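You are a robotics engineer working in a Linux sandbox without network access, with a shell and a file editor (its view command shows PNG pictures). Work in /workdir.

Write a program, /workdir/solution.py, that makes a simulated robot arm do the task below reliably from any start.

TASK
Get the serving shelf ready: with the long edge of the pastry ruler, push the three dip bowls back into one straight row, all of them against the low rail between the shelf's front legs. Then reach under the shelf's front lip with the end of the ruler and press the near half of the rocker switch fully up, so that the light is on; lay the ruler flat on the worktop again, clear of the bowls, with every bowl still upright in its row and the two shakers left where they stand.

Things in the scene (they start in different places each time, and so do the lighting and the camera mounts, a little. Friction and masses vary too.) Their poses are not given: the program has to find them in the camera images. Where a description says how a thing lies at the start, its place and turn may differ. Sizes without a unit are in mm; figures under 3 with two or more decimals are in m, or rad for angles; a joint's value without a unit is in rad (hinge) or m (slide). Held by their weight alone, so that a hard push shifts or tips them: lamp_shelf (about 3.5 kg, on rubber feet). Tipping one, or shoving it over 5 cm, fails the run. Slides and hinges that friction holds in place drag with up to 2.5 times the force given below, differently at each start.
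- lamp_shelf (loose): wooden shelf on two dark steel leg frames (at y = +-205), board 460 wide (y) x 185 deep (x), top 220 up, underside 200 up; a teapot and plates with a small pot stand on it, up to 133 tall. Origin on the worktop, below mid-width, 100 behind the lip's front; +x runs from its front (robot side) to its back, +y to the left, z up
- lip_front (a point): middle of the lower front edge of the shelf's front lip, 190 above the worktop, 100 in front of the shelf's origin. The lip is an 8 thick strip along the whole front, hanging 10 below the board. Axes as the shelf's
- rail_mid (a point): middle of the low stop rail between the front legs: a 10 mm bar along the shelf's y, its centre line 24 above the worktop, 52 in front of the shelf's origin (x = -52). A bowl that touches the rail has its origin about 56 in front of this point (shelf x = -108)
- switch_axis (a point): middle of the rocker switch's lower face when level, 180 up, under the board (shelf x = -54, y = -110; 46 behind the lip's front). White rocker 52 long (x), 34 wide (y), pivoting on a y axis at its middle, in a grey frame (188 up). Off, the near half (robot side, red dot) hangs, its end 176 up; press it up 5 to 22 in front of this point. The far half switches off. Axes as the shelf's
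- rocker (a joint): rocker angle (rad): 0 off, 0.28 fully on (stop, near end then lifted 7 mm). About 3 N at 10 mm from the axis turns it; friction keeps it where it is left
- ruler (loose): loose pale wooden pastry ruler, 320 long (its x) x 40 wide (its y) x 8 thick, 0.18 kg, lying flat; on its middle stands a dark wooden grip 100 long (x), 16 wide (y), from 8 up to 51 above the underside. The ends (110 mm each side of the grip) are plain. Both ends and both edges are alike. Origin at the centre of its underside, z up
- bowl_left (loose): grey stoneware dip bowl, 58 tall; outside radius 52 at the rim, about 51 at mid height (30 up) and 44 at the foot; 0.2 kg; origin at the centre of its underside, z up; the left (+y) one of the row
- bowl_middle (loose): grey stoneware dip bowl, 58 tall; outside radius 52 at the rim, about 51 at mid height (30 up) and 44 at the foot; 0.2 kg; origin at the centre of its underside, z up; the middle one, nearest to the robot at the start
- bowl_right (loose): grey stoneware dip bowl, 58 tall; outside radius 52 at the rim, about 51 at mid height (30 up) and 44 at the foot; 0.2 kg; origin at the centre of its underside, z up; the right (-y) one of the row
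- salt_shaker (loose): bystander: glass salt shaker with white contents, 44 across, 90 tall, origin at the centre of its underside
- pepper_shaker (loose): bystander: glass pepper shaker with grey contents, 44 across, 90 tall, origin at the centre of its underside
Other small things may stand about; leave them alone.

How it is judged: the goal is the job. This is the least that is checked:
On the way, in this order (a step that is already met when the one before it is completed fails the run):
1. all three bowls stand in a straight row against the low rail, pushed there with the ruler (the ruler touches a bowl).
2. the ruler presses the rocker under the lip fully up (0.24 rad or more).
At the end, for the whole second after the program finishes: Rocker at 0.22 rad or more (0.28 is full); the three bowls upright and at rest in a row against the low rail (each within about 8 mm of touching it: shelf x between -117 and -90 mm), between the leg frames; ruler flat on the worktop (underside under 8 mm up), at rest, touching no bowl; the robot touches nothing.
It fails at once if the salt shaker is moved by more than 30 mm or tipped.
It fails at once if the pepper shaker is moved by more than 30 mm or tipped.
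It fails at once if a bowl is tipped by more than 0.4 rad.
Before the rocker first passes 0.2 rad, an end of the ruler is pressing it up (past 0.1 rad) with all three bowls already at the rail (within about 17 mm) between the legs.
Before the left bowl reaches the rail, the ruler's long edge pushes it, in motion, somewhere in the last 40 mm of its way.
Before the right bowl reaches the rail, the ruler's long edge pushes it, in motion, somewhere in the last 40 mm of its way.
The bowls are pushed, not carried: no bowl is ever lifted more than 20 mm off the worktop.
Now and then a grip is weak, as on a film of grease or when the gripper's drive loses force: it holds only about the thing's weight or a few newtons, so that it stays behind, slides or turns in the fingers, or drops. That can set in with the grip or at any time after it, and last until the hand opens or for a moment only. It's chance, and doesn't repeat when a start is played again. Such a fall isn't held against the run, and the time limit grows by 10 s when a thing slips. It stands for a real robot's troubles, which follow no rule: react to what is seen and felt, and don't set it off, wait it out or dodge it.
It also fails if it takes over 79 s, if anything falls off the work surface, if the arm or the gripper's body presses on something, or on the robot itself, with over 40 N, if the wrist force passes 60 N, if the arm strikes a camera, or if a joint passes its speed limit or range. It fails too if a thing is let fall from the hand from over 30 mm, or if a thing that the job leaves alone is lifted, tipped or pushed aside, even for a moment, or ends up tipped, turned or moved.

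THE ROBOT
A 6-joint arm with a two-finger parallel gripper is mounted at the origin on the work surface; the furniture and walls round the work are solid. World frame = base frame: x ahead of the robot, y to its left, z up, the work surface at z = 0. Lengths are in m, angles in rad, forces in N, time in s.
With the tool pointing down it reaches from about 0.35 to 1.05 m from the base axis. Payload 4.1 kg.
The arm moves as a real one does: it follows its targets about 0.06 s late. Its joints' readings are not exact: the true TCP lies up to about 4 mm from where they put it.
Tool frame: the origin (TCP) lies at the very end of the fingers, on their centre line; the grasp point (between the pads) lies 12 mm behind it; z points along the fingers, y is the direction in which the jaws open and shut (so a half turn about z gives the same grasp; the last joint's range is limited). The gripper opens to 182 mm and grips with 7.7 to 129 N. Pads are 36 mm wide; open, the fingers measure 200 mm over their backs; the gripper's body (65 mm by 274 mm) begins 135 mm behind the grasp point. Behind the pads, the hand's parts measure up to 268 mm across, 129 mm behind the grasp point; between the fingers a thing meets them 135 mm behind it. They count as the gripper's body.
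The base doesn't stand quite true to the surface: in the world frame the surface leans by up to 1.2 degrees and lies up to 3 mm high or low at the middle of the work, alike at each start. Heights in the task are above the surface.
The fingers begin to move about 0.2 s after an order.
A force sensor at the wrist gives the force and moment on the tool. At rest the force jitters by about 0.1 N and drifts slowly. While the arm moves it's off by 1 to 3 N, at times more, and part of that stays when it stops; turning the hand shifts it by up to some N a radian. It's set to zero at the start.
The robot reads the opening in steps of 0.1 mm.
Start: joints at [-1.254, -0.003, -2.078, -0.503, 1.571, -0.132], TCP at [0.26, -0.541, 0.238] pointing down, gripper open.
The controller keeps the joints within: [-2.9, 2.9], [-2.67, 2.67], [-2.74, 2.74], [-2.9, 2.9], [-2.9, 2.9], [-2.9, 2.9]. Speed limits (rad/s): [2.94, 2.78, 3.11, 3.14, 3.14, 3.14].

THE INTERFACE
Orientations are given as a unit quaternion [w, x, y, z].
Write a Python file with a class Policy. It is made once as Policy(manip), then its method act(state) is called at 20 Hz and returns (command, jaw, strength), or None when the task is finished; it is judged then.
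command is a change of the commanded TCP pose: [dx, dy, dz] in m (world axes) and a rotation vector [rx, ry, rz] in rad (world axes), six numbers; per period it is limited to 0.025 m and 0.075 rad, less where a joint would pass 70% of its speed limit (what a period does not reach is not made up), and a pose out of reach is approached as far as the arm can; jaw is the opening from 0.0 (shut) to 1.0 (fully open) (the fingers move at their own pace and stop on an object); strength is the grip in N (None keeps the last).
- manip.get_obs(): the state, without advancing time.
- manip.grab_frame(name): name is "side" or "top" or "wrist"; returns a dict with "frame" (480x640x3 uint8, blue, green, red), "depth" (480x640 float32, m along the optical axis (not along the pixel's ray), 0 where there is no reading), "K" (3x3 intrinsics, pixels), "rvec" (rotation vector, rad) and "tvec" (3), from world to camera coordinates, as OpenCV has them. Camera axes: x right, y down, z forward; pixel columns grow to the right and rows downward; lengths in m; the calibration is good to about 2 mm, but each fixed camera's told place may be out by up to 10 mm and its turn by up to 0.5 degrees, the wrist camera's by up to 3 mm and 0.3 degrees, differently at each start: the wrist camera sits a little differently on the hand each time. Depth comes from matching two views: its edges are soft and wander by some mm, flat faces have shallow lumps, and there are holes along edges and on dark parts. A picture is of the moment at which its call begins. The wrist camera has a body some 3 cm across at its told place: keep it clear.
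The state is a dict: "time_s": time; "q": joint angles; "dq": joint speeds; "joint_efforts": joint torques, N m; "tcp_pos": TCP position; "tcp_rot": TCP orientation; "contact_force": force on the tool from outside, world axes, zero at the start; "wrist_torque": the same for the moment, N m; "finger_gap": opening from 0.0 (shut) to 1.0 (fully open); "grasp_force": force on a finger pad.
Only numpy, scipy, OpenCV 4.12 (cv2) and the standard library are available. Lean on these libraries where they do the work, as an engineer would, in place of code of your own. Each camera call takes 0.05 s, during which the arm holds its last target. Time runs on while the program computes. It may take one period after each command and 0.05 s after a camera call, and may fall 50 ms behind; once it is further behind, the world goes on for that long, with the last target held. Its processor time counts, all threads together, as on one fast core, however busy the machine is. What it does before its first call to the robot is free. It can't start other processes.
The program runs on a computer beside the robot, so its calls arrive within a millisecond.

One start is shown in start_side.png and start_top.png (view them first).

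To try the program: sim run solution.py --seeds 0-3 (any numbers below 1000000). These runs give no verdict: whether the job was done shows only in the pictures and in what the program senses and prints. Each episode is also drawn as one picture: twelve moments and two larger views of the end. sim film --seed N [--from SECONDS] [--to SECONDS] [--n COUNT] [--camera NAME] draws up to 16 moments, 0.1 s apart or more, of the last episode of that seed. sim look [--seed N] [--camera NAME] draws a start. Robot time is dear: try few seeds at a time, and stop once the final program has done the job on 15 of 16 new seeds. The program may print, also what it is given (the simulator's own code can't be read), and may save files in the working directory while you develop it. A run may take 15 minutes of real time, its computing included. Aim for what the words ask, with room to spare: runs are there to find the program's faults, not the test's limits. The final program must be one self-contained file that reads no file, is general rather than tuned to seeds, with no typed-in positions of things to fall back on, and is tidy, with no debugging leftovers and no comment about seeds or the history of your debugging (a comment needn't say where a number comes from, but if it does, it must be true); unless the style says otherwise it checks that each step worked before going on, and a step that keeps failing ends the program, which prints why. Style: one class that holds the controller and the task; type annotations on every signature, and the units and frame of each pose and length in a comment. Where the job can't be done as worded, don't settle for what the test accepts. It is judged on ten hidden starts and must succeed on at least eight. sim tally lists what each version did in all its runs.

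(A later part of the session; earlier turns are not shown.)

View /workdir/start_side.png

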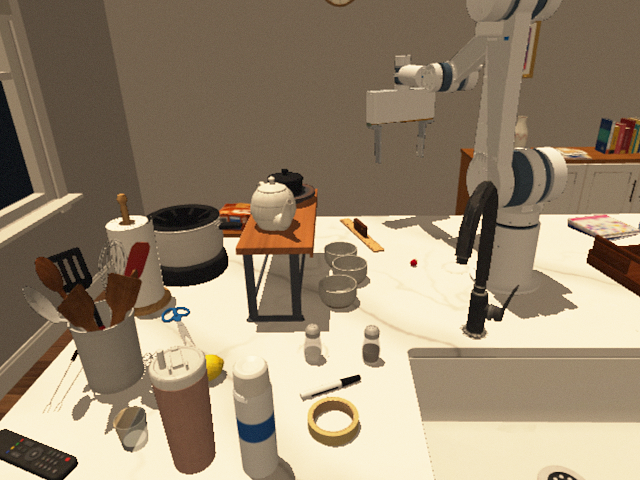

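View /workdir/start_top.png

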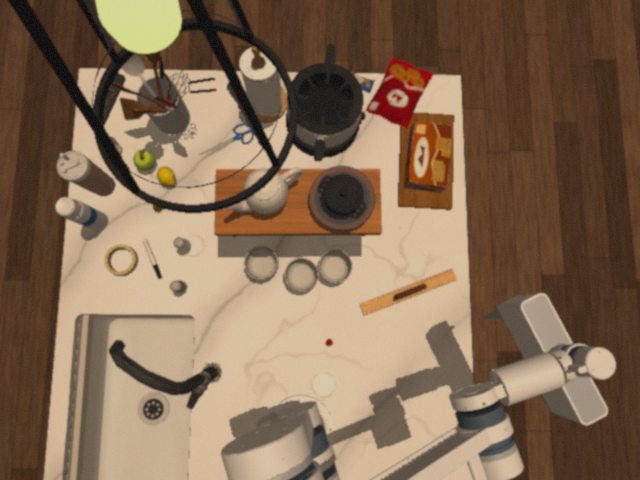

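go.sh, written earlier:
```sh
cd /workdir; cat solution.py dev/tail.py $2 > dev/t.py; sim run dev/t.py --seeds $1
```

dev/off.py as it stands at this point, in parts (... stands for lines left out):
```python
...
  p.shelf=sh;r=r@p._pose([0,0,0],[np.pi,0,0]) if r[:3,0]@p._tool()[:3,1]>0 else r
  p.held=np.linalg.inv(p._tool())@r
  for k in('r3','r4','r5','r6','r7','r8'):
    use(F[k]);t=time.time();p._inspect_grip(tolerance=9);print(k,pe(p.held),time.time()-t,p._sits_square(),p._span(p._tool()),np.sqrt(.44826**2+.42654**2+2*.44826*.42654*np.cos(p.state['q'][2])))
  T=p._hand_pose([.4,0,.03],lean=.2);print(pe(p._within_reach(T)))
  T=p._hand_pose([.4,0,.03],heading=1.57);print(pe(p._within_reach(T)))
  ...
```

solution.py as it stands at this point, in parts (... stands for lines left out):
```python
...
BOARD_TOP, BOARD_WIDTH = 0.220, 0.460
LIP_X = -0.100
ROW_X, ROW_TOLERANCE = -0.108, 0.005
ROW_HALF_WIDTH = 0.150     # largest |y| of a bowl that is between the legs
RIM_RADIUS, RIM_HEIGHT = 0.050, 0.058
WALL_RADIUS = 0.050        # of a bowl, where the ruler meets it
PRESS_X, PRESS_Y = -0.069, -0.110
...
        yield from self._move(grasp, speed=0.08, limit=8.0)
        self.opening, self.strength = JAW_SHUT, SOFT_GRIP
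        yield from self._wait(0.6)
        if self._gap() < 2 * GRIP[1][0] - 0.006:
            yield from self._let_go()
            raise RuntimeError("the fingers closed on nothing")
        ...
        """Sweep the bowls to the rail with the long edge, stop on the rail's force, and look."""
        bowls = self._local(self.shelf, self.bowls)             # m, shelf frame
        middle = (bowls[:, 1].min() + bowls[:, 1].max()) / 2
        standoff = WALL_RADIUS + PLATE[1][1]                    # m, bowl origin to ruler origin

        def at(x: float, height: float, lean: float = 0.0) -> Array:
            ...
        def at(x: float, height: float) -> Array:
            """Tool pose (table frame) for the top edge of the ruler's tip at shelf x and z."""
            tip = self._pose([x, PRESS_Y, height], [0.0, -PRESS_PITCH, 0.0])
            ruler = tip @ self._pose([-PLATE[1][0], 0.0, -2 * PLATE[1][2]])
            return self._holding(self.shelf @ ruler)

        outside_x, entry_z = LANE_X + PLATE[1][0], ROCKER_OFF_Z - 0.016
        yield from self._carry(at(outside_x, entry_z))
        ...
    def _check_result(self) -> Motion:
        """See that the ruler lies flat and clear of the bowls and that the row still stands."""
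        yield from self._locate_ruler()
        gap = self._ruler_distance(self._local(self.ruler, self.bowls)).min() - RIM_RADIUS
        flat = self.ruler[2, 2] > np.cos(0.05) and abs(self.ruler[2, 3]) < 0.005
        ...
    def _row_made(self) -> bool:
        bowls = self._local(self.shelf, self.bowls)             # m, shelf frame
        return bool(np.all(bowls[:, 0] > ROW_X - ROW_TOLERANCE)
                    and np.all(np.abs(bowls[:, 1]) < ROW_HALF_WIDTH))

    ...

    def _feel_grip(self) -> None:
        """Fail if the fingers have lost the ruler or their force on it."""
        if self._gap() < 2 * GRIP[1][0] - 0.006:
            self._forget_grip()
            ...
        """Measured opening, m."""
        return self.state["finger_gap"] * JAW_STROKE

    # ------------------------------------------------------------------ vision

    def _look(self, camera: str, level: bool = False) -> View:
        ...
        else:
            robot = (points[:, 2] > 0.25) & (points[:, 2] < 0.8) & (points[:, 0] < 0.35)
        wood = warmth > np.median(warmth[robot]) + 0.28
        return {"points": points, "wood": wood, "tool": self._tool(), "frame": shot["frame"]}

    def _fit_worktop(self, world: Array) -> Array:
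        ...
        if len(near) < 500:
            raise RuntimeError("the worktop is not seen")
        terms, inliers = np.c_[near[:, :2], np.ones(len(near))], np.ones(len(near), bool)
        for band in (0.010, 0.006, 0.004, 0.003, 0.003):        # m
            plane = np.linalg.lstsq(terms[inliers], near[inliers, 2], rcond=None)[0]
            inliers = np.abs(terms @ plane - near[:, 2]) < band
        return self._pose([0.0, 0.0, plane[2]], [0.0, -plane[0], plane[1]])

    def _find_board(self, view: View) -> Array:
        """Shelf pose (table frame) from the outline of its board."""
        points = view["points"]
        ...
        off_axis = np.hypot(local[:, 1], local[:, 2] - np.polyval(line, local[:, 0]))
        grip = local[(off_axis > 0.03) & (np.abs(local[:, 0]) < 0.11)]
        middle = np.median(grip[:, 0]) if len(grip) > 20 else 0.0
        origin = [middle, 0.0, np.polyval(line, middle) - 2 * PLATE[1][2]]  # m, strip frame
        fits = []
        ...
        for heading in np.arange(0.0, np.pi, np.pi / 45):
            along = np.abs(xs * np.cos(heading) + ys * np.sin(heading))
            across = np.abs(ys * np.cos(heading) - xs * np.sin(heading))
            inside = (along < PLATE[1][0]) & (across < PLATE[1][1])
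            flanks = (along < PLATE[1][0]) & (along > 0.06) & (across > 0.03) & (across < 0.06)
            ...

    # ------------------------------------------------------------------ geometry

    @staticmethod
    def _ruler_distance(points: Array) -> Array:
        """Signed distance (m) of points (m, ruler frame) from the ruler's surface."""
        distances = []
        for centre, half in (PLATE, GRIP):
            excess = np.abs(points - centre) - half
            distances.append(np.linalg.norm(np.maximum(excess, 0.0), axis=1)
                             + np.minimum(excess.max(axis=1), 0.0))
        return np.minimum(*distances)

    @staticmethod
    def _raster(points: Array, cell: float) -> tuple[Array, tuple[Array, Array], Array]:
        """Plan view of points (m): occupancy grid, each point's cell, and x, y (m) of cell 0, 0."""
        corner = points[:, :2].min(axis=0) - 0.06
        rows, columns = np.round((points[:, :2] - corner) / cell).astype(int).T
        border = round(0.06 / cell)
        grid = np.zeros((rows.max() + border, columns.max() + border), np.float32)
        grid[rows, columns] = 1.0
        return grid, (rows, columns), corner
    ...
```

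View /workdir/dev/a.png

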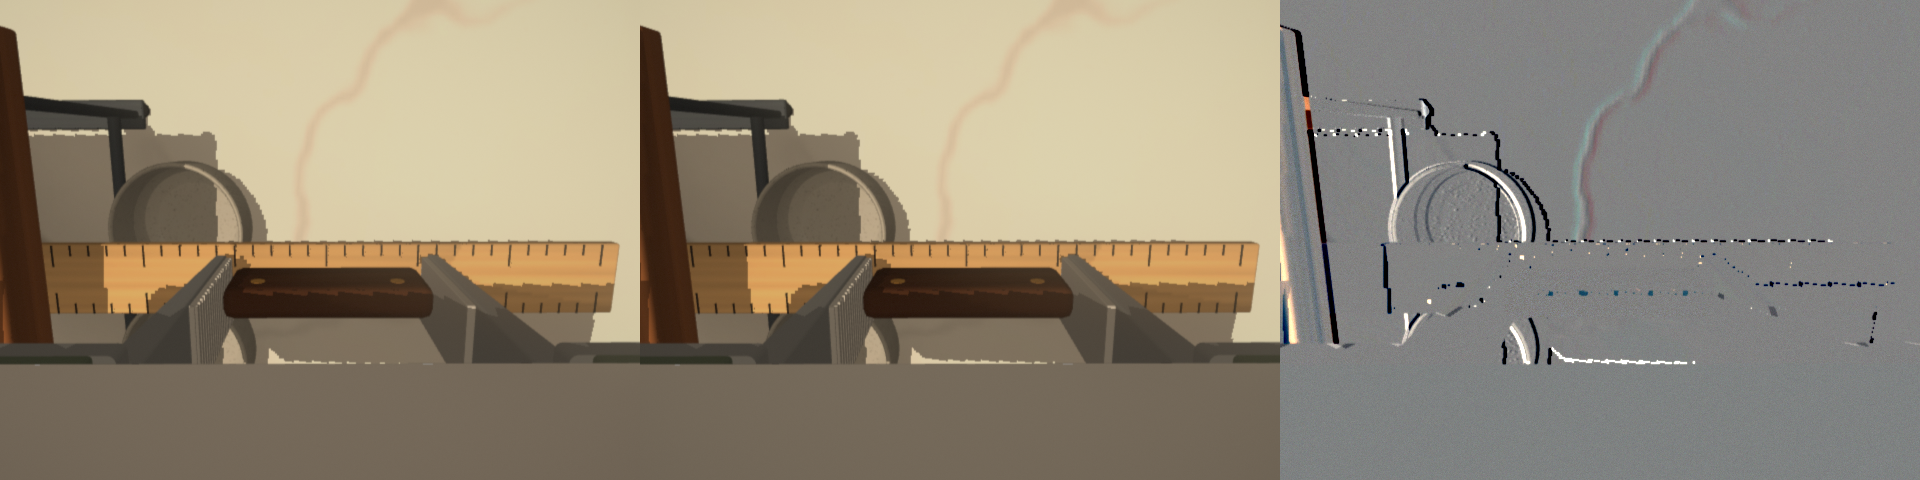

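```bash
cd /workdir; python3 - <<'E'
s=open('solution.py').read()
a=s.index("# Arm (m)");b=s.index("    # ------------------------------------------------------------------ vision")
new='''# Arm and hand (m).
SHOULDER_HEIGHT, ARM_OFFSET = 0.3116, 0.0787   # the offset is the hand's, from the arm's plane
WRIST_LINK, TOOL_LINK = 0.2227, 0.3155
MIN_SPAN = 0.195                     # shoulder to wrist; the elbow meets its stop at 0.176
JAW_STROKE = 0.182
HAND_OUTLINE = np.array(             # tool frame: lower corners of the body, and the camera
    [[x, y, -0.141] for x in (-0.033, 0.033) for y in (-0.137, 0.137)] + [[0.09, 0.0, -0.23]])
HEADING_RANGE = (-2.0, 1.45)         # rad, table frame: what the last joint allows with room
PERIOD = 0.05                        # s
GRIP_FORCE, SOFT_GRIP = 110.0, 20.0  # N
BUMP_FORCE = 14.0                    # N, a change of force that stops a move through free space

# Ruler (m, ruler frame).
HALF_LENGTH, HALF_WIDTH, THICKNESS = 0.160, 0.020, 0.008
GRIP_CENTRE, GRIP_HALF = np.array([0.0, 0.0, 0.0295]), np.array([0.050, 0.008, 0.0215])
RULER_CORNERS = np.array([[sx * x, sy * y, z] for sx in (-1, 1) for sy in (-1, 1) for x, y, z in (
    (HALF_LENGTH, HALF_WIDTH, 0.0), (HALF_LENGTH, HALF_WIDTH, THICKNESS), GRIP_CENTRE + GRIP_HALF)])
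GRASP_HEIGHT = 0.016                 # of the TCP in a grasp
SIDE_ROLL = 1.3                      # rad, roll of a ruler that lies on its side

# Shelf and bowls (m, shelf frame).
BOARD_TOP, BOARD_WIDTH = 0.220, 0.460
LIP_X = -0.100
ROW_X, ROW_TOLERANCE = -0.108, 0.005
ROW_HALF_WIDTH = 0.155               # largest |y| of a bowl in the row
BOWL_RADIUS, RIM_HEIGHT = 0.050, 0.058   # the radius is the rim's centre line and the wall's
PRESS_X, PRESS_Y = -0.070, -0.110
ROCKER_OFF_Z, ROCKER_ON_Z = 0.176, 0.182  # of the near end when off, of the pressed point when on

# Paths (m; x in the shelf frame, heights above the worktop).
LANE_X = -0.285                      # from here no turn of the ruler or the hand reaches the shelf
CARRY_HEIGHT, PUSH_HEIGHT = 0.105, 0.016  # of the ruler's underside
LOOK_HEIGHT, OVERVIEW_HEIGHT = 0.17, 0.39  # of the TCP
PUSH_LEAN = 0.12                     # rad, keeps the wrist camera back from the shelf
PRESS_PITCH = 0.10                   # rad, raises the ruler's end so that its tip does the pressing
PRESS_FORCE = 10.0                   # N, more than turns the rocker, less than tips the shelf

UP = np.array([0.0, 0.0, 1.0])
MAX_FAILURES = 4                     # of one step


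class Policy:
    """Task and controller: generators that yield one command per control period.

    A step that goes wrong raises RuntimeError. What is known then decides the next step.
    """

    def __init__(self, manip: Any) -> None:
        cv2.setNumThreads(1)
        self.manip = manip
        self.state: dict[str, Any] = {}
        self.table = np.eye(4)                 # table pose, world frame
        self.home = np.eye(4)                  # tool pose at the start, world frame
        self.target = np.eye(4)                # commanded tool pose, world frame
        self.opening = JAW_STROKE              # m, commanded
        self.strength = SOFT_GRIP              # N, commanded
        self.shelf: Optional[Array] = None     # shelf pose, table frame
        self.bowls = np.zeros((0, 3))          # bowl origins, m, table frame
        self.bowls_in_doubt = False
        self.clutter = np.zeros((0, 3))        # points of the things left alone, m, table frame
        self.ruler = np.eye(4)                 # last known pose of the loose ruler, table frame
        self.held: Optional[Array] = None      # ruler pose in the tool frame while it is held
        self.held_width = 0.0                  # m, opening on the held ruler
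        self.grip_trusted = False              # whether the grasp is fit to work with
        self.light_on = False
        self.finished = False
        self.script = self._run()

    def act(self, state: dict[str, Any]) -> Optional[Command]:
        self.state = state
        return next(self.script, None)

    # ------------------------------------------------------------------ task

    def _run(self) -> Motion:
        """Do whichever step is due until the job is seen done or one step keeps failing."""
        self.home = self.target = self._measured_world_pose()
        failures: Counter[str] = Counter()
        while not self.finished:
            step = self._due_step()
            name = step.__name__.strip("_").replace("_", " ")
            try:
                yield from step()
            except RuntimeError as trouble:
                failures[name] += 1
                self._say(f"{name}: {trouble}")
                if failures[name] >= MAX_FAILURES:
                    self._say(f"giving up: '{name}' failed {MAX_FAILURES} times")
                    return
        self._say("done: bowls in a row, switch pressed on, ruler laid down")

    def _due_step(self) -> Callable[[], Motion]:
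        if self.shelf is None:
            return self._survey
        if self.held is None:
            if self.bowls_in_doubt:
                return self._look_at_bowls
            return self._check_ruler if self.light_on and self._row_made() else self._pick_ruler
        if self.grip_trusted and not self._row_made():
            return self._push_bowls
        if self.grip_trusted and not self.light_on:
            return self._press_switch
        return self._lay_ruler_down

    def _survey(self) -> Motion:
        """Find everything from above, then measure worktop, shelf and bowls from the wrist."""
        if self._turn(self.target, self.home) > 0.01:
            yield from self._stand_aside()
        top = self._look("top", level=True)
        ruler = self.table @ self._find_ruler(top)              # pose, world frame
        viewpoint = self._find_board(top) @ self._hand_pose([-0.21, 0.0, OVERVIEW_HEIGHT], lean=0.28)
        halfway = (self._tool()[:2, 3] + viewpoint[:2, 3]) / 2  # m, table frame
        yield from self._move(self._hand_pose([*halfway, OVERVIEW_HEIGHT],
                                              heading=self._heading(self._tool()) / 2), viewpoint)
        yield from self._settle()
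        view = self._look("wrist", level=True)
        shelf = self._align_with_lip(view, self._find_board(view))
        self.bowls = self._find_bowls(view, shelf)
        self.ruler = np.linalg.inv(self.table) @ ruler
        self.clutter = self._find_clutter(top)
        self.shelf = shelf

    def _pick_ruler(self) -> Motion:
        """Grasp the ruler, lift it and measure how it sits in the hand.

        A ruler that does not lie well enough for a working grasp is taken up to be laid down anew.
        """
        view = yield from self._locate_ruler()
        grasp, lengthwise = self._choose_grasp()                # tool pose, table frame
        flat = self._lies_flat(view)
        ruler = self.ruler                                      # pose, table frame
        if ruler[:3, 0] @ (-grasp[:3, 1] if lengthwise else self.shelf[:3, 1]) < 0:
            ruler = ruler @ self._pose([0.0, 0.0, 0.0], [np.pi, 0.0, 0.0])
        width = 2 * GRIP_HALF[0 if lengthwise else 1]           # m, least opening on the grip
        self.opening = width + (0.024 if lengthwise else 0.060)
        yield from self._move(grasp @ self._pose([0.0, 0.0, -0.055]))
        yield from self._move(grasp, speed=0.08, limit=8.0)
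        self.opening, self.strength = width - 0.015, SOFT_GRIP
        yield from self._wait(0.45 if lengthwise else 0.7)
        if not width - 0.006 < self._gap() < width + (0.006 if lengthwise else 0.045):
            yield from self._let_go()
            raise RuntimeError("the fingers did not close on the grip")
        self.held = np.linalg.inv(self._tool()) @ ruler
        self.held_width, self.grip_trusted = width, True
        try:
            yield from self._lift_off(self._draw_out_distance(view, ruler) if flat else 0.0)
            if flat and lengthwise:
                self._inspect_grip(tolerance=0.008)
        except RuntimeError:
            self.grip_trusted = False
            if self.held is not None:
                yield from self._creep(-UP, 0.013, 0.02, self._force(), 2.5)
            yield from self._let_go()
            raise
        if not (flat and lengthwise):
            self.grip_trusted = False
            raise RuntimeError("the ruler lay awkwardly and has to be laid down anew")

    def _lift_off(self, draw_out: float) -> Motion:
        """Draw the ruler along itself by draw_out (m), raise it a little and tighten the grip."""
        pose = self._commanded()                                # table frame
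        if draw_out:
            pose = self._raised(pose, 0.001)
            yield from self._move(pose)
            pose[:3, 3] += draw_out * (pose @ self.held)[:3, 0]
            yield from self._move(pose, speed=0.08, limit=8.0)
        yield from self._move(self._raised(pose, 0.012), speed=0.06)
        self.strength = GRIP_FORCE
        yield from self._wait(0.35)
        self._feel_grip()

    def _push_bowls(self) -> Motion:
        """Sweep the bowls to the rail with the long edge, stop on the rail's force, and look."""
        bowls = self._local(self.shelf, self.bowls)             # m, shelf frame
        middle = (bowls[:, 1].min() + bowls[:, 1].max()) / 2    # m, shelf y
        stop_x = ROW_X - BOWL_RADIUS - HALF_WIDTH               # m, shelf x of the ruler
        start_x = min(bowls[:, 0].min() - ROW_X, -0.01) + stop_x - 0.016
        ahead = self.shelf[:3, 0]

        def at(x: float, height: float, lean: float = 0.0) -> Array:
            """Tool pose (table frame) for the ruler at shelf x and z, parallel to the rail."""
            ruler = self._pose([x, middle, height], [np.pi / 2, 0.0, -lean])
            return self._holding(self.shelf @ ruler)

        yield from self._travel(self._raised(at(start_x, PUSH_HEIGHT), CARRY_HEIGHT - PUSH_HEIGHT))
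        self._inspect_grip()
        yield from self._move(at(start_x, PUSH_HEIGHT), speed=0.12, limit=8.0)
        yield from self._settle()
        rest = self._force()
        try:
            yield from self._move(at(stop_x - 0.007, PUSH_HEIGHT, PUSH_LEAN), speed=0.06, limit=18.0)
            sliding = np.clip((rest - self._force()) @ ahead, 2.0, 10.0)  # N
            yield from self._creep(ahead, 0.016, 0.005, rest, sliding + 5.0)
        except RuntimeError:
            yield from self._back_off(0.015)
            raise
        yield from self._back_off(0.025)
        self.bowls_in_doubt = True
        yield from self._move(at(stop_x - 0.045, CARRY_HEIGHT, PUSH_LEAN))
        yield from self._settle()
        view = self._look("wrist")
        self.bowls, self.bowls_in_doubt = self._find_bowls(view, self.shelf), False
        self._inspect_grip(view)
        if not self._row_made():
            raise RuntimeError("not every bowl stands at the rail")

    def _press_switch(self) -> Motion:
        """Slide the ruler's end under the lip and raise it until the rocker meets its stop."""
        shelf = self.shelf                                      # pose, table frame
        tip = np.array([HALF_LENGTH, 0.0, THICKNESS])           # m, ruler frame

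        def at(x: float, height: float) -> Array:
            """Tool pose (table frame) for the ruler's tip at shelf x and z."""
            tilted = self._pose([x, PRESS_Y, height], [0.0, -PRESS_PITCH, 0.0])
            return self._holding(shelf @ tilted @ self._pose(-tip))

        entry_z = ROCKER_OFF_Z - 0.014
        yield from self._travel(at(LANE_X + HALF_LENGTH, entry_z))
        self._inspect_grip()
        try:
            yield from self._move(at(PRESS_X, entry_z), speed=0.10, limit=7.0)
            yield from self._settle()
            view = self._look("wrist")
            self._inspect_grip(view)
            # Lip and ruler are in the same picture here, so the camera's own error cancels.
            shelf = self._align_with_lip(view, shelf, turn=False)
            shelf = self._raised(shelf, self._worktop_height(view, self._apply(
                shelf, np.array([PRESS_X, PRESS_Y, 0.0]))))
            yield from self._move(at(PRESS_X, ROCKER_OFF_Z - 0.003), speed=0.03, limit=7.0)
            yield from self._settle()
            stopped = yield from self._creep(UP, 0.016, 0.004, self._force(), PRESS_FORCE)
            pressed = np.linalg.inv(shelf) @ self._tool()       # tool pose, shelf frame
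        except RuntimeError:
            yield from self._leave_switch()
            raise
        yield from self._leave_switch()
        self._inspect_grip(tolerance=0.004 if not stopped else np.inf)
        if not stopped:
            raise RuntimeError("the rocker's stop was not felt")
        short = ROCKER_ON_Z - self._apply(pressed @ self.held, tip)[2]  # m
        if abs(short) > 0.003:
            self.grip_trusted = False
            raise RuntimeError(f"the tip stopped {1000 * short:.1f} mm short of the rocker's stop")
        self.light_on = True

    def _leave_switch(self) -> Motion:
        """Drop the tip by the wrist alone, then withdraw it from under the lip.

        The other joints stick when they reverse, which would jolt the tip into the rocker.
        """
        pivot, across = self._wrist_axis(self._commanded())     # m and direction, table frame
        nod = np.eye(4)
        nod[:3, :3] = Rotation.from_rotvec(0.04 * across).as_matrix()
        nod[:3, 3] = pivot - nod[:3, :3] @ pivot
        yield from self._move(nod @ self._commanded(), speed=0.06, limit=np.inf, watch_grip=False)
        yield from self._back_off(self._local(self.shelf, self._commanded()[:3, 3])[0] - LANE_X)
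        yield from self._settle()

    def _lay_ruler_down(self) -> Motion:
        """Lower the ruler on a free spot until the worktop is felt, and let go."""
        self.grip_trusted = False
        yield from self._wait(0.1)
        self._inspect_grip(tolerance=np.inf)
        spot = self._free_spot()                                # ruler pose, table frame
        yield from self._travel(self._raised(self._setting_pose(spot), CARRY_HEIGHT))
        view = self._look("wrist")
        self._inspect_grip(view, tolerance=np.inf)
        clearance = self._worktop_height(view, spot[:3, 3]) + 0.006  # m
        yield from self._move(self._raised(self._within_reach(self._setting_pose(spot)), clearance),
                              speed=0.15, limit=8.0)
        yield from self._settle()
        if not (yield from self._creep(-UP, 0.016, 0.008, self._force(), 2.5)):
            raise RuntimeError("the worktop was not felt")
        yield from self._let_go()

    def _look_at_bowls(self) -> Motion:
        """Measure the bowls again, with the hand empty."""
        yield from self._travel(self.shelf @ self._hand_pose([-0.25, 0.0, 0.20], lean=0.15))
        self.bowls, self.bowls_in_doubt = self._find_bowls(self._look("wrist"), self.shelf), False

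    def _check_ruler(self) -> Motion:
        """See that the ruler lies flat and clear of the bowls; take it up again if not."""
        view = yield from self._locate_ruler()
        room = self._ruler_distance(self._local(self.ruler, self.bowls)).min() - BOWL_RADIUS  # m
        if self._lies_flat(view) and room > 0.015:
            self.finished = True
            return
        yield from self._pick_ruler()
        raise RuntimeError("the ruler did not lie flat and clear of the bowls")

    def _row_made(self) -> bool:
        bowls = self._local(self.shelf, self.bowls)             # m, shelf frame
        return bool(np.all(bowls[:, 0] > ROW_X - ROW_TOLERANCE)
                    and np.all(np.abs(bowls[:, 1]) < ROW_HALF_WIDTH))

    def _say(self, text: str) -> None:
        print(f"{self.state['time_s']:5.1f} s  {text}")

    # ------------------------------------------------------------------ handling the ruler

    def _locate_ruler(self) -> Motion:
        """Measure the loose ruler's pose from the wrist, squarely above it; returns the view."""
        height = LOOK_HEIGHT
        for _ in range(4):
            viewpoint = self._viewpoint(height)                 # tool pose, table frame
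            yield from self._travel(viewpoint)
            view = self._look("wrist")
            try:
                self.ruler = self._find_ruler(view)
            except RuntimeError:
                if height == OVERVIEW_HEIGHT:
                    break
                height = OVERVIEW_HEIGHT
                continue
            height = LOOK_HEIGHT
            better = self._viewpoint(height)
            if (np.linalg.norm(better[:3, 3] - viewpoint[:3, 3]) < 0.05
                    and self._turn(better, viewpoint) < 0.4):
                return view
        yield from self._stand_aside()
        self.ruler = self._find_ruler(self._look("top"))
        raise RuntimeError("the ruler was not where it was expected")

    def _viewpoint(self, height: float) -> Array:
        """Tool pose (table frame) at a height (m) over the ruler, but not over the shelf."""
        position = self._local(self.shelf, np.array([*self.ruler[:2, 3], height]))  # m, shelf frame
        if abs(position[1]) < BOARD_WIDTH / 2 + 0.10:
            position[0] = min(position[0], -0.25)
        return self._within_reach(self._hand_pose(
            self._apply(self.shelf, position), self._hand_heading(self._heading(self.ruler) + np.pi / 2)))

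    def _hand_heading(self, heading: float) -> float:
        """Of a heading (rad, table frame) and its opposite, the nearer that the hand can take."""
        options = [heading + turns * np.pi for turns in range(-2, 3)]
        return min((option for option in options if HEADING_RANGE[0] < option < HEADING_RANGE[1]),
                   key=lambda option: abs(option - self._heading(self._commanded())))

    def _choose_grasp(self) -> tuple[Array, bool]:
        """Tool pose (table frame) on the grip, clear of the shelf, and whether it is end to end.

        A ruler that leans on something or points at the shelf is taken across its grip.
        """
        ruler = self.ruler                                      # pose, table frame
        heading = self._hand_heading(self._heading(ruler) + np.pi / 2)
        upright = self._hand_pose([0.0, 0.0, 0.0], heading)
        roll = np.arctan2(-ruler[:3, 2] @ upright[:3, 0], ruler[2, 2])
        pitch = -np.arcsin(ruler[2, 0] * np.sign(ruler[:3, 0] @ upright[:3, 1]))
        on_side = abs(roll) > SIDE_ROLL / 2
        options = [(self._hand_pose([0.0, 0.0, 0.0], heading, lean, pitch), True)
                   for lean in (np.clip(roll, -0.3, 0.3), 0.18)]
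        across = [(self._hand_pose([0.0, 0.0, 0.0], self._hand_heading(self._heading(ruler)), lean),
                   False) for lean in (0.0, 0.18)]
        options = across + options if abs(pitch) > 0.1 and not on_side else options + across
        for grasp, lengthwise in options:
            centre = self._apply(ruler, GRIP_CENTRE + (0.005 * UP if on_side else 0.0))
            depth = 0.003 if on_side else GRIP_CENTRE[2] - GRASP_HEIGHT  # m, TCP past the centre
            grasp[:3, 3] = centre + depth * grasp[:3, 2]
            grasp = self._within_reach(grasp)
            outline = self._local(self.shelf, self._apply(grasp, HAND_OUTLINE))  # m, shelf frame
            if np.all((outline[:, 0] < LIP_X - 0.015) | (np.abs(outline[:, 1]) > BOARD_WIDTH / 2 + 0.02)):
                return grasp, lengthwise
        raise RuntimeError("the shelf is in the way of every grasp")

    def _holding(self, ruler: Array) -> Array:
        """Tool pose that puts the held ruler at the given pose (both in the table frame)."""
        return self._within_reach(ruler @ np.linalg.inv(self.held))

    def _setting_pose(self, spot: Array) -> Array:
        """Tool pose that rests the ruler on a spot (table frame), as flat as the hand allows."""
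        tool = spot @ np.linalg.inv(self.held)
        axis = np.cross(tool[:3, 2], -UP)
        excess = np.arccos(np.clip(-tool[2, 2], -1.0, 1.0)) - 0.4  # rad, tilt beyond the hand's
        if excess > 0:
            righting = Rotation.from_rotvec(excess * axis / np.linalg.norm(axis))
            tool[:3, :3] = righting.as_matrix() @ tool[:3, :3]
        return self._raised(tool, -self._apply(tool @ self.held, RULER_CORNERS)[:, 2].min())

    def _free_spot(self) -> Array:
        """Nearest ruler pose (table frame) parallel to the shelf, in reach, with room round it."""
        obstacles = cKDTree(self.clutter[:, :2])
        axis = np.linspace([-0.15, 0.0, 0.0], [0.15, 0.0, 0.0], 16)  # m, ruler frame
        spots = [self.shelf @ self._pose([x, y, 0.0], [np.pi / 2, 0.0, 0.0])
                 for x in np.arange(-0.26, -0.37, -0.02) for y in np.arange(-0.42, 0.11, 0.02)]
        here = self._tool()[:2, 3]
        for spot in sorted(spots, key=lambda pose: np.linalg.norm(pose[:2, 3] - here)):
            line = self._apply(spot, axis)[:, :2]               # m, table frame
            to_bowls = np.linalg.norm(line[:, None] - self.bowls[:, :2], axis=2).min()
            if (to_bowls > BOWL_RADIUS + 0.065 and obstacles.query(line)[0].min() > 0.055
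                    and self._span(self._setting_pose(spot)) > MIN_SPAN):
                return spot
        raise RuntimeError("there is no free spot for the ruler")

    def _inspect_grip(self, view: Optional[View] = None, tolerance: float = 0.004) -> None:
        """Measure the ruler in the hand; fail if it is gone or has moved by over tolerance (m)."""
        self._feel_grip()
        if self.held_width < GRIP_HALF[0]:
            return  # held across, most of it is out of the camera's sight
        view = self._look("wrist") if view is None else view
        expected, wood = view["tool"] @ self.held, view["points"][view["wood"]]  # table frame
        near = self._ruler_distance(self._local(expected, wood)) < 0.04
        on_shelf = (self._local(self.shelf, wood)[:, 0] > LIP_X - 0.005) & (wood[:, 2] > 0.18)
        seen, share = self._fit_ruler(wood[near & ~on_shelf], expected)
        if share < 0.5:
            self.grip_trusted = False
            if tolerance < np.inf:
                raise RuntimeError("the ruler is not seen where it was in the hand")
            return
        before, self.held = self.held, np.linalg.inv(view["tool"]) @ seen
        shift = np.linalg.norm(self._apply(self.held, RULER_CORNERS)
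                               - self._apply(before, RULER_CORNERS), axis=1).max()  # m
        if shift > tolerance:
            self.grip_trusted = False
            raise RuntimeError(f"the ruler slipped by {1000 * shift:.0f} mm")

    def _feel_grip(self) -> None:
        """Fail if the fingers have lost the ruler, or their force on a ruler that is in use."""
        if self._gap() < self.held_width - 0.006:
            self._forget_grip()
            raise RuntimeError("the ruler dropped")
        if self.grip_trusted and self.state["grasp_force"] < 0.5 * self.strength:
            self.grip_trusted = False
            raise RuntimeError("the grip lost its force")

    def _forget_grip(self) -> None:
        self.ruler = self._tool() @ self.held
        self.held, self.grip_trusted = None, False
        if np.linalg.norm(self.bowls[:, :2] - self.ruler[:2, 3], axis=1).min() < 0.25:
            self.bowls_in_doubt = True

    def _let_go(self) -> Motion:
        if self.held is not None:
            self._forget_grip()
        self.opening = max(self.opening, min(self._gap() + 0.045, 0.126))
        yield from self._wait(0.45)

    # ------------------------------------------------------------------ controller

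    def _travel(self, goal: Array) -> Motion:
        """Go to a tool pose (table frame): up, back to the lane, along it and forward again."""
        if self.held is None:
            if self._gap() > self.opening or self.state["grasp_force"] > 1.0:
                yield from self._let_go()
            rise = LOOK_HEIGHT - self._commanded()[2, 3]        # m
        else:
            rise = CARRY_HEIGHT - (self._commanded() @ self.held)[2, 3]
        lifted = self._raised(self._commanded(), max(rise, 0.0))
        yield from self._move(lifted)
        if self.held is None:
            self.opening = JAW_STROKE
        route = []
        if np.linalg.norm((goal - lifted)[:2, 3]) > 0.06 or self._turn(lifted, goal) > 0.3:
            for pose in (lifted.copy(), goal.copy()):
                beyond = self._local(self.shelf, pose[:3, 3])[0] - LANE_X  # m
                pose[:3, 3] -= max(beyond, 0.0) * self.shelf[:3, 0]
                route.append(self._within_reach(pose))
        yield from self._move(*route, goal)
        yield from self._settle()

    def _stand_aside(self) -> Motion:
        """Take the empty hand to where it began, out of the top camera's way."""
        now, home = self._commanded(), np.linalg.inv(self.table) @ self.home  # table frame
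        yield from self._move(self._raised(now, OVERVIEW_HEIGHT - now[2, 3]),
                              self._raised(home, OVERVIEW_HEIGHT - home[2, 3]), home)
        yield from self._settle()

    def _back_off(self, distance: float) -> Motion:
        """Move straight back from the shelf by distance (m), whatever the grip does."""
        pose = self._commanded()                                # table frame
        pose[:3, 3] -= distance * self.shelf[:3, 0]
        yield from self._move(self._within_reach(pose), speed=0.12, limit=25.0, watch_grip=False)

    def _move(self, *route: Array, speed: float = 0.30, limit: float = BUMP_FORCE,
              watch_grip: bool = True) -> Motion:
        """Pass through tool poses (table frame) at up to speed (m/s); stop at a force limit (N)."""
        poses = [self._commanded(), *route]
        lengths = [max(np.linalg.norm(b[:3, 3] - a[:3, 3]), 0.23 * self._turn(a, b), 1e-6)
                   for a, b in zip(poses, poses[1:])]           # m, a turn counts as an arc
        marks = np.r_[0.0, np.cumsum(lengths)]
        if marks[-1] < 2e-4:
            return
        ramp = np.hanning(9)[1:-1]
        progress = np.linspace(0.0, marks[-1], int(np.ceil(marks[-1] / (speed * PERIOD))) + 1)
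        progress = np.pad(progress, len(ramp) - 1, mode="edge")
        knots = np.array([[*pose[:3, 3], *self._hand_angles(pose)] for pose in poses])
        samples = np.stack([np.convolve(np.interp(progress, marks, column), ramp / ramp.sum(), "valid")
                            for column in knots.T], axis=1)
        rest = self._force()
        for sample in samples[1:]:
            yield self._command(self._hand_pose(sample[:3], *sample[3:]))
            if watch_grip and self.held is not None:
                self._feel_grip()
            push = self._force() - rest                         # N, table axes
            if np.linalg.norm(push) > limit:
                eased = self._tool()
                eased[:3, 3] += 0.003 * push / np.linalg.norm(push)
                yield self._command(eased)
                yield from self._settle()
                raise RuntimeError(f"an unexpected contact of {np.linalg.norm(push):.0f} N")

    def _creep(self, direction: Array, travel: float, speed: float, rest: Array,
               force: float) -> Motion:
        """Advance along a direction (table frame) by up to travel (m) at speed (m/s).

        Returns whether the opposing force, counted from the reading rest, reached force (N).
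        """
        for _ in range(round(travel / (speed * PERIOD))):
            pose = self._commanded()
            pose[:3, 3] += speed * PERIOD * direction
            yield self._command(pose)
            self._feel_grip()
            if (rest - self._force()) @ direction > force:
                return True
        return False

    def _settle(self) -> Motion:
        """Let the arm catch up, and take over its pose if it could not follow."""
        yield from self._wait(0.2)
        reached = self._measured_world_pose()
        if (np.linalg.norm(reached[:3, 3] - self.target[:3, 3]) > 0.008
                or self._turn(reached, self.target) > 0.03):
            self.target = reached

    def _wait(self, seconds: float) -> Motion:
        for _ in range(round(seconds / PERIOD)):
            yield self._command(self._commanded())

    def _command(self, pose: Array) -> Command:
        """The command that takes the target to a tool pose (table frame), or as far as allowed."""
        goal = self.table @ pose                                # world frame
        shift = goal[:3, 3] - self.target[:3, 3]                # m, world axes
        turn = Rotation.from_matrix(goal[:3, :3] @ self.target[:3, :3].T).as_rotvec()
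        excess = max(1.0, np.linalg.norm(shift) / 0.025, np.linalg.norm(turn) / 0.075)
        target = self._pose(self.target[:3, 3] + shift / excess)
        target[:3, :3] = Rotation.from_rotvec(turn / excess).as_matrix() @ self.target[:3, :3]
        self.target = target
        return np.r_[shift, turn] / excess, self.opening / JAW_STROKE, self.strength

    def _wrist_axis(self, tool: Array) -> tuple[Array, Array]:
        """Point (m) and direction of the wrist's pitch axis for a tool pose, all table frame."""
        tool = self.table @ tool
        hub = tool[:3, 3] - TOOL_LINK * tool[:3, 2]             # m, world frame
        bearing = np.arctan2(hub[1], hub[0]) - np.arcsin(
            min(1.0, ARM_OFFSET / np.hypot(hub[0], hub[1])))
        across = np.array([-np.sin(bearing), np.cos(bearing), 0.0])
        link = np.cross(tool[:3, 2], across)
        wrist = hub - WRIST_LINK * link / np.linalg.norm(link) - ARM_OFFSET * across
        return self._local(self.table, wrist), across @ self.table[:3, :3]

    def _span(self, tool: Array) -> float:
        """Distance (m) from shoulder to wrist for a tool pose (table frame)."""
        wrist = self._apply(self.table, self._wrist_axis(tool)[0])  # m, world frame
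        return float(np.linalg.norm(wrist - SHOULDER_HEIGHT * UP))

    def _within_reach(self, tool: Array) -> Array:
        """A tool pose (table frame), leaned about the TCP just enough to spare the elbow's stop."""
        outward = np.r_[tool[:2, 3], 0.0] / np.linalg.norm(tool[:2, 3])
        x_out, y_out = outward @ tool[:3, 0], outward @ tool[:3, 1]
        axis = np.array([0, -np.sign(x_out), 0] if abs(x_out) > 0.5 else [0, 0, np.sign(y_out)])
        for angle in np.arange(0.0, 0.7, 0.01):
            leaned = tool @ self._pose([0.0, 0.0, 0.0], angle * axis)
            if self._span(leaned) >= MIN_SPAN:
                return leaned
        raise RuntimeError("a pose lies too close to the robot's base")

    def _measured_world_pose(self) -> Array:
        """Measured tool pose, world frame."""
        pose = self._pose(self.state["tcp_pos"])
        pose[:3, :3] = Rotation.from_quat(self.state["tcp_rot"], scalar_first=True).as_matrix()
        return pose

    def _tool(self) -> Array:
        """Measured tool pose, table frame."""
        return np.linalg.inv(self.table) @ self._measured_world_pose()

    def _commanded(self) -> Array:
        """Commanded tool pose, table frame."""
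        return np.linalg.inv(self.table) @ self.target

    def _force(self) -> Array:
        """Force on the tool, N, table axes."""
        return self.state["contact_force"] @ self.table[:3, :3]

    def _gap(self) -> float:
        """Measured opening, m."""
        return self.state["finger_gap"] * JAW_STROKE

'''
s=s[:a]+new+s[b:]
s=s.replace("PLATE[1][0]","HALF_LENGTH").replace("PLATE[1][1]","HALF_WIDTH").replace("2 * PLATE[1][2]","THICKNESS").replace("GRIP[1][0]","GRIP_HALF[0]").replace("RIM_RADIUS","BOWL_RADIUS")
s=s.replace(', "frame": shot["frame"]}','}')
s=s.replace("(0.010, 0.006, 0.004, 0.003, 0.003):        # m","(0.010, 0.006, 0.004, 0.003, 0.002, 0.002, 0.002):  # m")
s=s.replace('''        """Signed distance (m) of points (m, ruler frame) from the ruler's surface."""
        distances = []
        for centre, half in (PLATE, GRIP):
''','''        """Signed distance (m) of points (m, ruler frame) from the ruler's visible surface.

        The plate is continued downwards, so that a fit cannot mistake its top for its underside.
        """
        plate = (np.array([0.0, 0.0, THICKNESS - 0.04]), np.array([HALF_LENGTH, HALF_WIDTH, 0.04]))
        distances = []
        for centre, half in (plate, (GRIP_CENTRE, GRIP_HALF)):
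''')
s=s.replace('''    def _find_board(''','''    def _worktop_height(self, view: View, place: Array) -> float:
        """Height (m, table frame) at which a view shows the bare worktop nearest a place (m)."""
        points = view["points"][np.abs(view["points"][:, 2]) < 0.010]
        to_bowls = np.linalg.norm(points[:, None, :2] - self.bowls[:, :2], axis=2).min(axis=1)
        points = points[to_bowls > BOWL_RADIUS + 0.01]
        if len(points) < 100:
            raise RuntimeError("the worktop is not seen")
        nearest = np.argsort(np.linalg.norm(points[:, :2] - place[:2], axis=1))[:len(points) // 3]
        return float(np.median(points[nearest, 2]))

    def _lies_flat(self, view: View) -> bool:
        """Whether the loose ruler, as measured in a view, lies flat on the worktop."""
        height = self.ruler[2, 3] - self._worktop_height(view, self.ruler[:3, 3])  # m
        return bool(self.ruler[2, 2] > np.cos(0.06) and abs(height) < 0.004)

    def _find_board(''')
s=s.replace('''    @staticmethod
    def _raised(''','''    @staticmethod
    def _hand_angles(tool: Array) -> Array:
        """Heading, lean and pitch (rad) of a tool pose: the inverse of _hand_pose."""
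        angles = Rotation.from_matrix(tool[:3, :3] * [1.0, -1.0, -1.0]).as_euler("ZYX")
        return angles * [1.0, -1.0, 1.0]

    @staticmethod
    def _raised(''')
s=s.replace("tolerance=0.004 if not stopped else np.inf","tolerance=np.inf if stopped else 0.004")
open('solution.py','w').write(s)
t=open('dev/tail.py').read()
t+='''    def _worktop_height(s,v,pl):
        h=super()._worktop_height(v,pl);s.wh=h;return h
    def _leave_switch(s):
        if s.held is not None: print('   tip',s._apply(np.linalg.inv(s.shelf)@s._tool()@s.held,np.array([.16,0,.008]))-[0,0,getattr(s,'wh',0)],'wh',round(getattr(s,'wh',0),4))
        yield from super()._leave_switch()
'''
open('dev/tail.py','w').write(t)
E
sed -i 's/^  p.held=np/  p.held_width=.09;p.held=np/; s/,p._sits_square()//; /_grasp_pose/d' dev/off.py; (cd dev; python3 off.py | head -24); bash dev/go.sh 0-3
```

```text
0 [ 0.3617 -0.2782 -0.0005  2.3467 -0.0001  0.0057] [0.7186 0.0971 0.     0.0254 0.     0.    ] 0.07 0.12 0.44385658955101115
1 [ 0.5998 -0.392  -0.0014  0.4545  0.0111  0.0316] [ 0.7214  0.0431  0.     -0.1154  0.      0.    ] 0.05 0.11 0.44387745172851373
2 [ 0.5265 -0.3308 -0.0014  1.5523 -0.0042  0.0177] [0.7389 0.022  0.     0.1086 0.     0.    ] 0.04 0.16 0.4438608301166961
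3 [ 0.5973 -0.3639 -0.0015  2.2866 -0.0057 -0.0012] [ 0.7307  0.0553  0.     -0.0995  0.      0.    ] 0.04 0.21 0.44386849506601456
4 [ 0.5327 -0.36   -0.0007  2.9703 -0.0135  0.0095] [ 0.685   0.1472  0.     -0.0567  0.      0.    ] 0.04 0.12 0.4438620319573609
5 [ 0.5547 -0.4063 -0.0011  2.8811 -0.0006 -0.0325] [ 0.7602  0.0039  0.     -0.1254  0.      0.    ] 0.04 0.13 0.443865127957737
[0.7204 0.1098 0.     0.0118 0.     0.    ] [0.723  0.1109 0.     0.0233 0.     0.    ]
shelf [-0.1714  0.1179 -0.2005 -0.0072 -0.1607 -0.1178] 0.013415098190307617
shelf2 [-0.1998 -0.0079 -0.171   0.1166 -0.1597 -0.1183] 0.012246370315551758
r5 [-0.1717  0.1162 -0.1603 -0.119  -0.2003 -0.0088] 0.013589620590209961
r1 [ 0.3643 -0.2675  0.002   2.3506  0.0038  0.0025] 0.06567621231079102
r2 [ 0.3649 -0.2679  0.0015  2.3494  0.0035  0.0002] 0.06331706047058105
r3 [ 0.3657 -0.269   0.0013  2.3512  0.0039  0.0023] 0.06455421447753906
r3 [ 0.003   0.001   0.0227 -1.5525 -0.0138 -2.945 ] 0.026654720306396484 0.2222645409625559 0.22223498823409302
r4 [ 0.003   0.001   0.0227 -1.5523 -0.0139 -2.9449] 0.023621559143066406 0.2689099289598661 0.26891347955030703
r5 [ 0.003   0.0008  0.0228 -1.5521 -0.014  -2.9444] 0.02955031394958496 0.1992244882230475 0.1992130229947589
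r6 [ 0.0033  0.0007  0.0228 -1.5523 -0.0136 -2.9459] 0.02358412742614746 0.17667455189720313 0.17663717664398526
r7 [ 0.003   0.0008  0.0227 -1.5523 -0.0136 -2.9452] 0.03454422950744629 0.23980966088166858 0.2398092718912093
r8 [ 0.0031  0.0008  0.0227 -1.5523 -0.0138 -2.9477] 0.027610301971435547 0.23432422209254863 0.234318309607703
[0.4    0.     0.03   0.     0.07   3.1416]
[ 0.4     0.      0.03    1.57    0.     -3.0716]
[ 0.4     0.      0.03   -1.57    0.      3.0716]
[ 0.5986 -0.3891  0.0004  0.4448 -0.0038 -0.0082] -0.08443670649931544
0.67 68 [-0.002  -0.0007  0.0007]
seed 0: ran (38.58 s, 0.18 s of it while the program computed)
  peaks (forces smoothed over 0.04 s; joint_speed as a share of its limit): {'wrist_N': 14.86, 'joint_speed': 0.48}
  printed:
    0.0 _survey 
    3.0 _pick_ruler ('shelf', array([ 0.7188,  0.0501, -0.1107]), 'bowls', array([-0.147,  0.127, -0.144, -0.13 , -0.205,  0.007]), 'ruler', array([ 0.6024, -0.3927,  0.4236]))
       draw out -0.084
    11.5 _push_bowls [ 0.0005  0.0014  0.0155 -1.5686 -0.0001 -3.1406]
       creep True mm 4.9 0.0 0.6 0.8 0.2 0.6 0.4 1.0 2.2 1.1 2.0 3.7 5.7 7.4
    20.8 _press_switch [-0.109   0.1244 -0.1089  0.007  -0.1086 -0.1315]
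       lip shift 0.0002
       creep True mm 9.4 -0.1 0.0 -0.0 -0.0 -0.3 0.1 -0.2 -0.2 -0.4 -0.4 -0.3 -0.3 1.3 2.1 2.2 3.0 3.5 3.7 4.0 3.8 3.8 4.0 3.9 4.0 6.0 7.0 8.4 10.4
       tip [-0.0704 -0.1106  0.1833] wh 0.0024
    29.2 _lay_ruler_down [ 0.0005  0.0013  0.0155 -1.5713  0.0006 -3.1407]
       creep True mm 7.0 0.0 0.5 0.1 0.4 0.7 -0.4 0.1 0.2 0.2 0.1 9.8
    33.8 _look_at_bowls 
    35.7 _check_ruler 
     37.2 s  done: bowls in a row, switch pressed on, ruler laid down
    /workdir/dev/log/cf116.pkl min q3 -2.689 max q6 1.44
    bowls [-0.109   0.0077 -0.1092  0.1255 -0.109  -0.131 ] ruler [-0.279  -0.0994  0.0013  1.5753  0.0002 -0.005 ]
seed 1: ran (34.44 s, 0.19 s of it while the program computed)
  peaks (forces smoothed over 0.04 s; joint_speed as a share of its limit): {'wrist_N': 15.17, 'joint_speed': 0.4}
  printed:
    0.0 _survey 
    2.8 _pick_ruler ('shelf', array([0.7497, 0.0153, 0.1122]), 'bowls', array([-0.164, -0.113, -0.165,  0.12 , -0.204, -0.009]), 'ruler', array([ 0.5281, -0.3286,  1.5765]))
    8.5 _push_bowls [ 0.0002 -0.0016  0.0156 -1.5688 -0.0007  3.1393]
       creep True mm 4.2 0.4 0.1 0.7 -0.1 0.1 0.8 3.2 2.5 4.7 6.4
    16.6 _press_switch [-0.1093 -0.1152 -0.1099 -0.0117 -0.1093  0.1187]
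       lip shift 0.0018
       creep True mm 9.7 -0.2 0.1 0.5 0.2 0.6 0.2 0.1 0.1 0.4 -0.2 -0.1 0.4 1.9 3.0 3.1 3.6 4.5 4.3 4.4 4.7 4.7 4.7 4.7 5.0 4.8 6.4 8.5 10.1
       tip [-0.0688 -0.1108  0.1835] wh 0.0013
    25.0 _lay_ruler_down [ 0.0001 -0.0016  0.0157 -1.5683 -0.0006  3.1412]
       creep True mm 5.9 0.0 -0.1 0.0 0.0 -0.2 -0.1 -0.3 0.0 -0.0 -0.2 12.0
    29.7 _look_at_bowls 
    31.5 _check_ruler 
     33.0 s  done: bowls in a row, switch pressed on, ruler laid down
    /workdir/dev/log/443ca.pkl min q3 -2.617 max q6 1.07
    bowls [-0.1094 -0.1151 -0.1095  0.1191 -0.1102 -0.0115] ruler [-0.2789 -0.1003  0.0006  1.5751  0.0006  0.0015]
seed 2: ran (37.66 s, 0.16 s of it while the program computed)
  peaks (forces smoothed over 0.04 s; joint_speed as a share of its limit): {'wrist_N': 14.99, 'joint_speed': 0.47}
  printed:
    0.0 _survey 
    3.1 _pick_ruler ('shelf', array([ 0.7248,  0.0557, -0.0992]), 'bowls', array([-0.154,  0.125, -0.16 , -0.116, -0.21 ,  0.003]), 'ruler', array([ 0.594 , -0.3649,  2.3195]))
       draw out 0.051
    11.1 _push_bowls [-0.0001  0.0016  0.0156 -1.5698 -0.0021 -3.1333]
       creep True mm 4.2 0.5 0.2 0.8 0.5 0.4 1.5 3.3 2.7 4.1 6.3
    20.0 _press_switch [-0.1098  0.0034 -0.1096 -0.119  -0.1096  0.1213]
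       lip shift 0.0011
       creep True mm 9.3 -0.2 -0.1 0.7 0.5 0.2 0.3 0.2 0.3 0.2 -0.0 0.6 1.8 2.4 2.4 2.2 2.9 2.9 3.2 3.4 3.4 3.3 3.1 3.4 3.3 6.2 7.4 9.2 10.3
       tip [-0.0695 -0.1105  0.1833] wh 0.0002
    28.3 _lay_ruler_down [-0.0001  0.0016  0.0156 -1.5688 -0.0025 -3.1335]
       creep True mm 7.3 0.0 -0.5 0.1 0.6 -0.1 -0.0 -0.4 -0.2 0.2 0.1 3.4
    33.0 _look_at_bowls 
    34.8 _check_ruler 
     36.3 s  done: bowls in a row, switch pressed on, ruler laid down
    /workdir/dev/log/d9f98.pkl min q3 -2.678 max q6 1.58
    bowls [-0.1094  0.1211 -0.1098  0.0033 -0.1096 -0.1189] ruler [-0.2789 -0.1002  0.0007  1.5734  0.0015 -0.0027]
seed 3: ran (35.04 s, 0.19 s of it while the program computed)
  peaks (forces smoothed over 0.04 s; joint_speed as a share of its limit): {'wrist_N': 16.88, 'joint_speed': 0.44}
  printed:
    0.0 _survey 
    3.1 _pick_ruler ('shelf', array([0.723 , 0.1098, 0.0222]), 'bowls', array([-0.172,  0.119, -0.16 , -0.117, -0.2  , -0.006]), 'ruler', array([ 0.3609, -0.276 ,  2.3694]))
    8.8 _push_bowls [-0.0002  0.0005  0.0179 -1.5666  0.0009  3.1409]
       creep True mm 5.3 0.0 0.6 1.2 0.3 0.1 0.6 0.2 0.6 -0.3 0.6 1.0 2.1 3.8 5.8
    17.3 _press_switch [-0.109  -0.1189 -0.109  -0.0076 -0.1087  0.1166]
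       lip shift -0.0006
       creep True mm 9.2 -0.1 -0.3 -0.2 -0.0 -0.3 -0.0 0.2 0.4 0.6 0.2 1.1 1.3 1.5 1.8 2.1 2.5 2.0 2.4 2.4 2.2 2.4 2.4 2.3 4.4 5.7 7.2 8.8 11.1
       tip [-0.0713 -0.1105  0.1831] wh 0.0004
    25.6 _lay_ruler_down [-0.0003  0.0006  0.0179 -1.5682  0.0009 -3.1401]
       creep True mm 7.3 0.2 -0.4 0.1 0.3 -0.3 0.5 0.5 0.1 -0.0 0.2 10.8
    30.3 _look_at_bowls 
    32.1 _check_ruler 
     33.6 s  done: bowls in a row, switch pressed on, ruler laid down
    /workdir/dev/log/e0f2d.pkl min q3 -2.65 max q6 1.63
    bowls [-0.1094 -0.0073 -0.1091  0.1172 -0.1091 -0.1187] ruler [-0.2789 -0.1004 -0.0002  1.5749  0.0007  0.0019]
seed 0 drawn, picture: /workdir/pics/film_15_0.png
seed 1 drawn, picture: /workdir/pics/film_15_1.png
seed 2 drawn, picture: /workdir/pics/film_15_2.png
seed 3 drawn, picture: /workdir/pics/film_15_3.png
4 run
```

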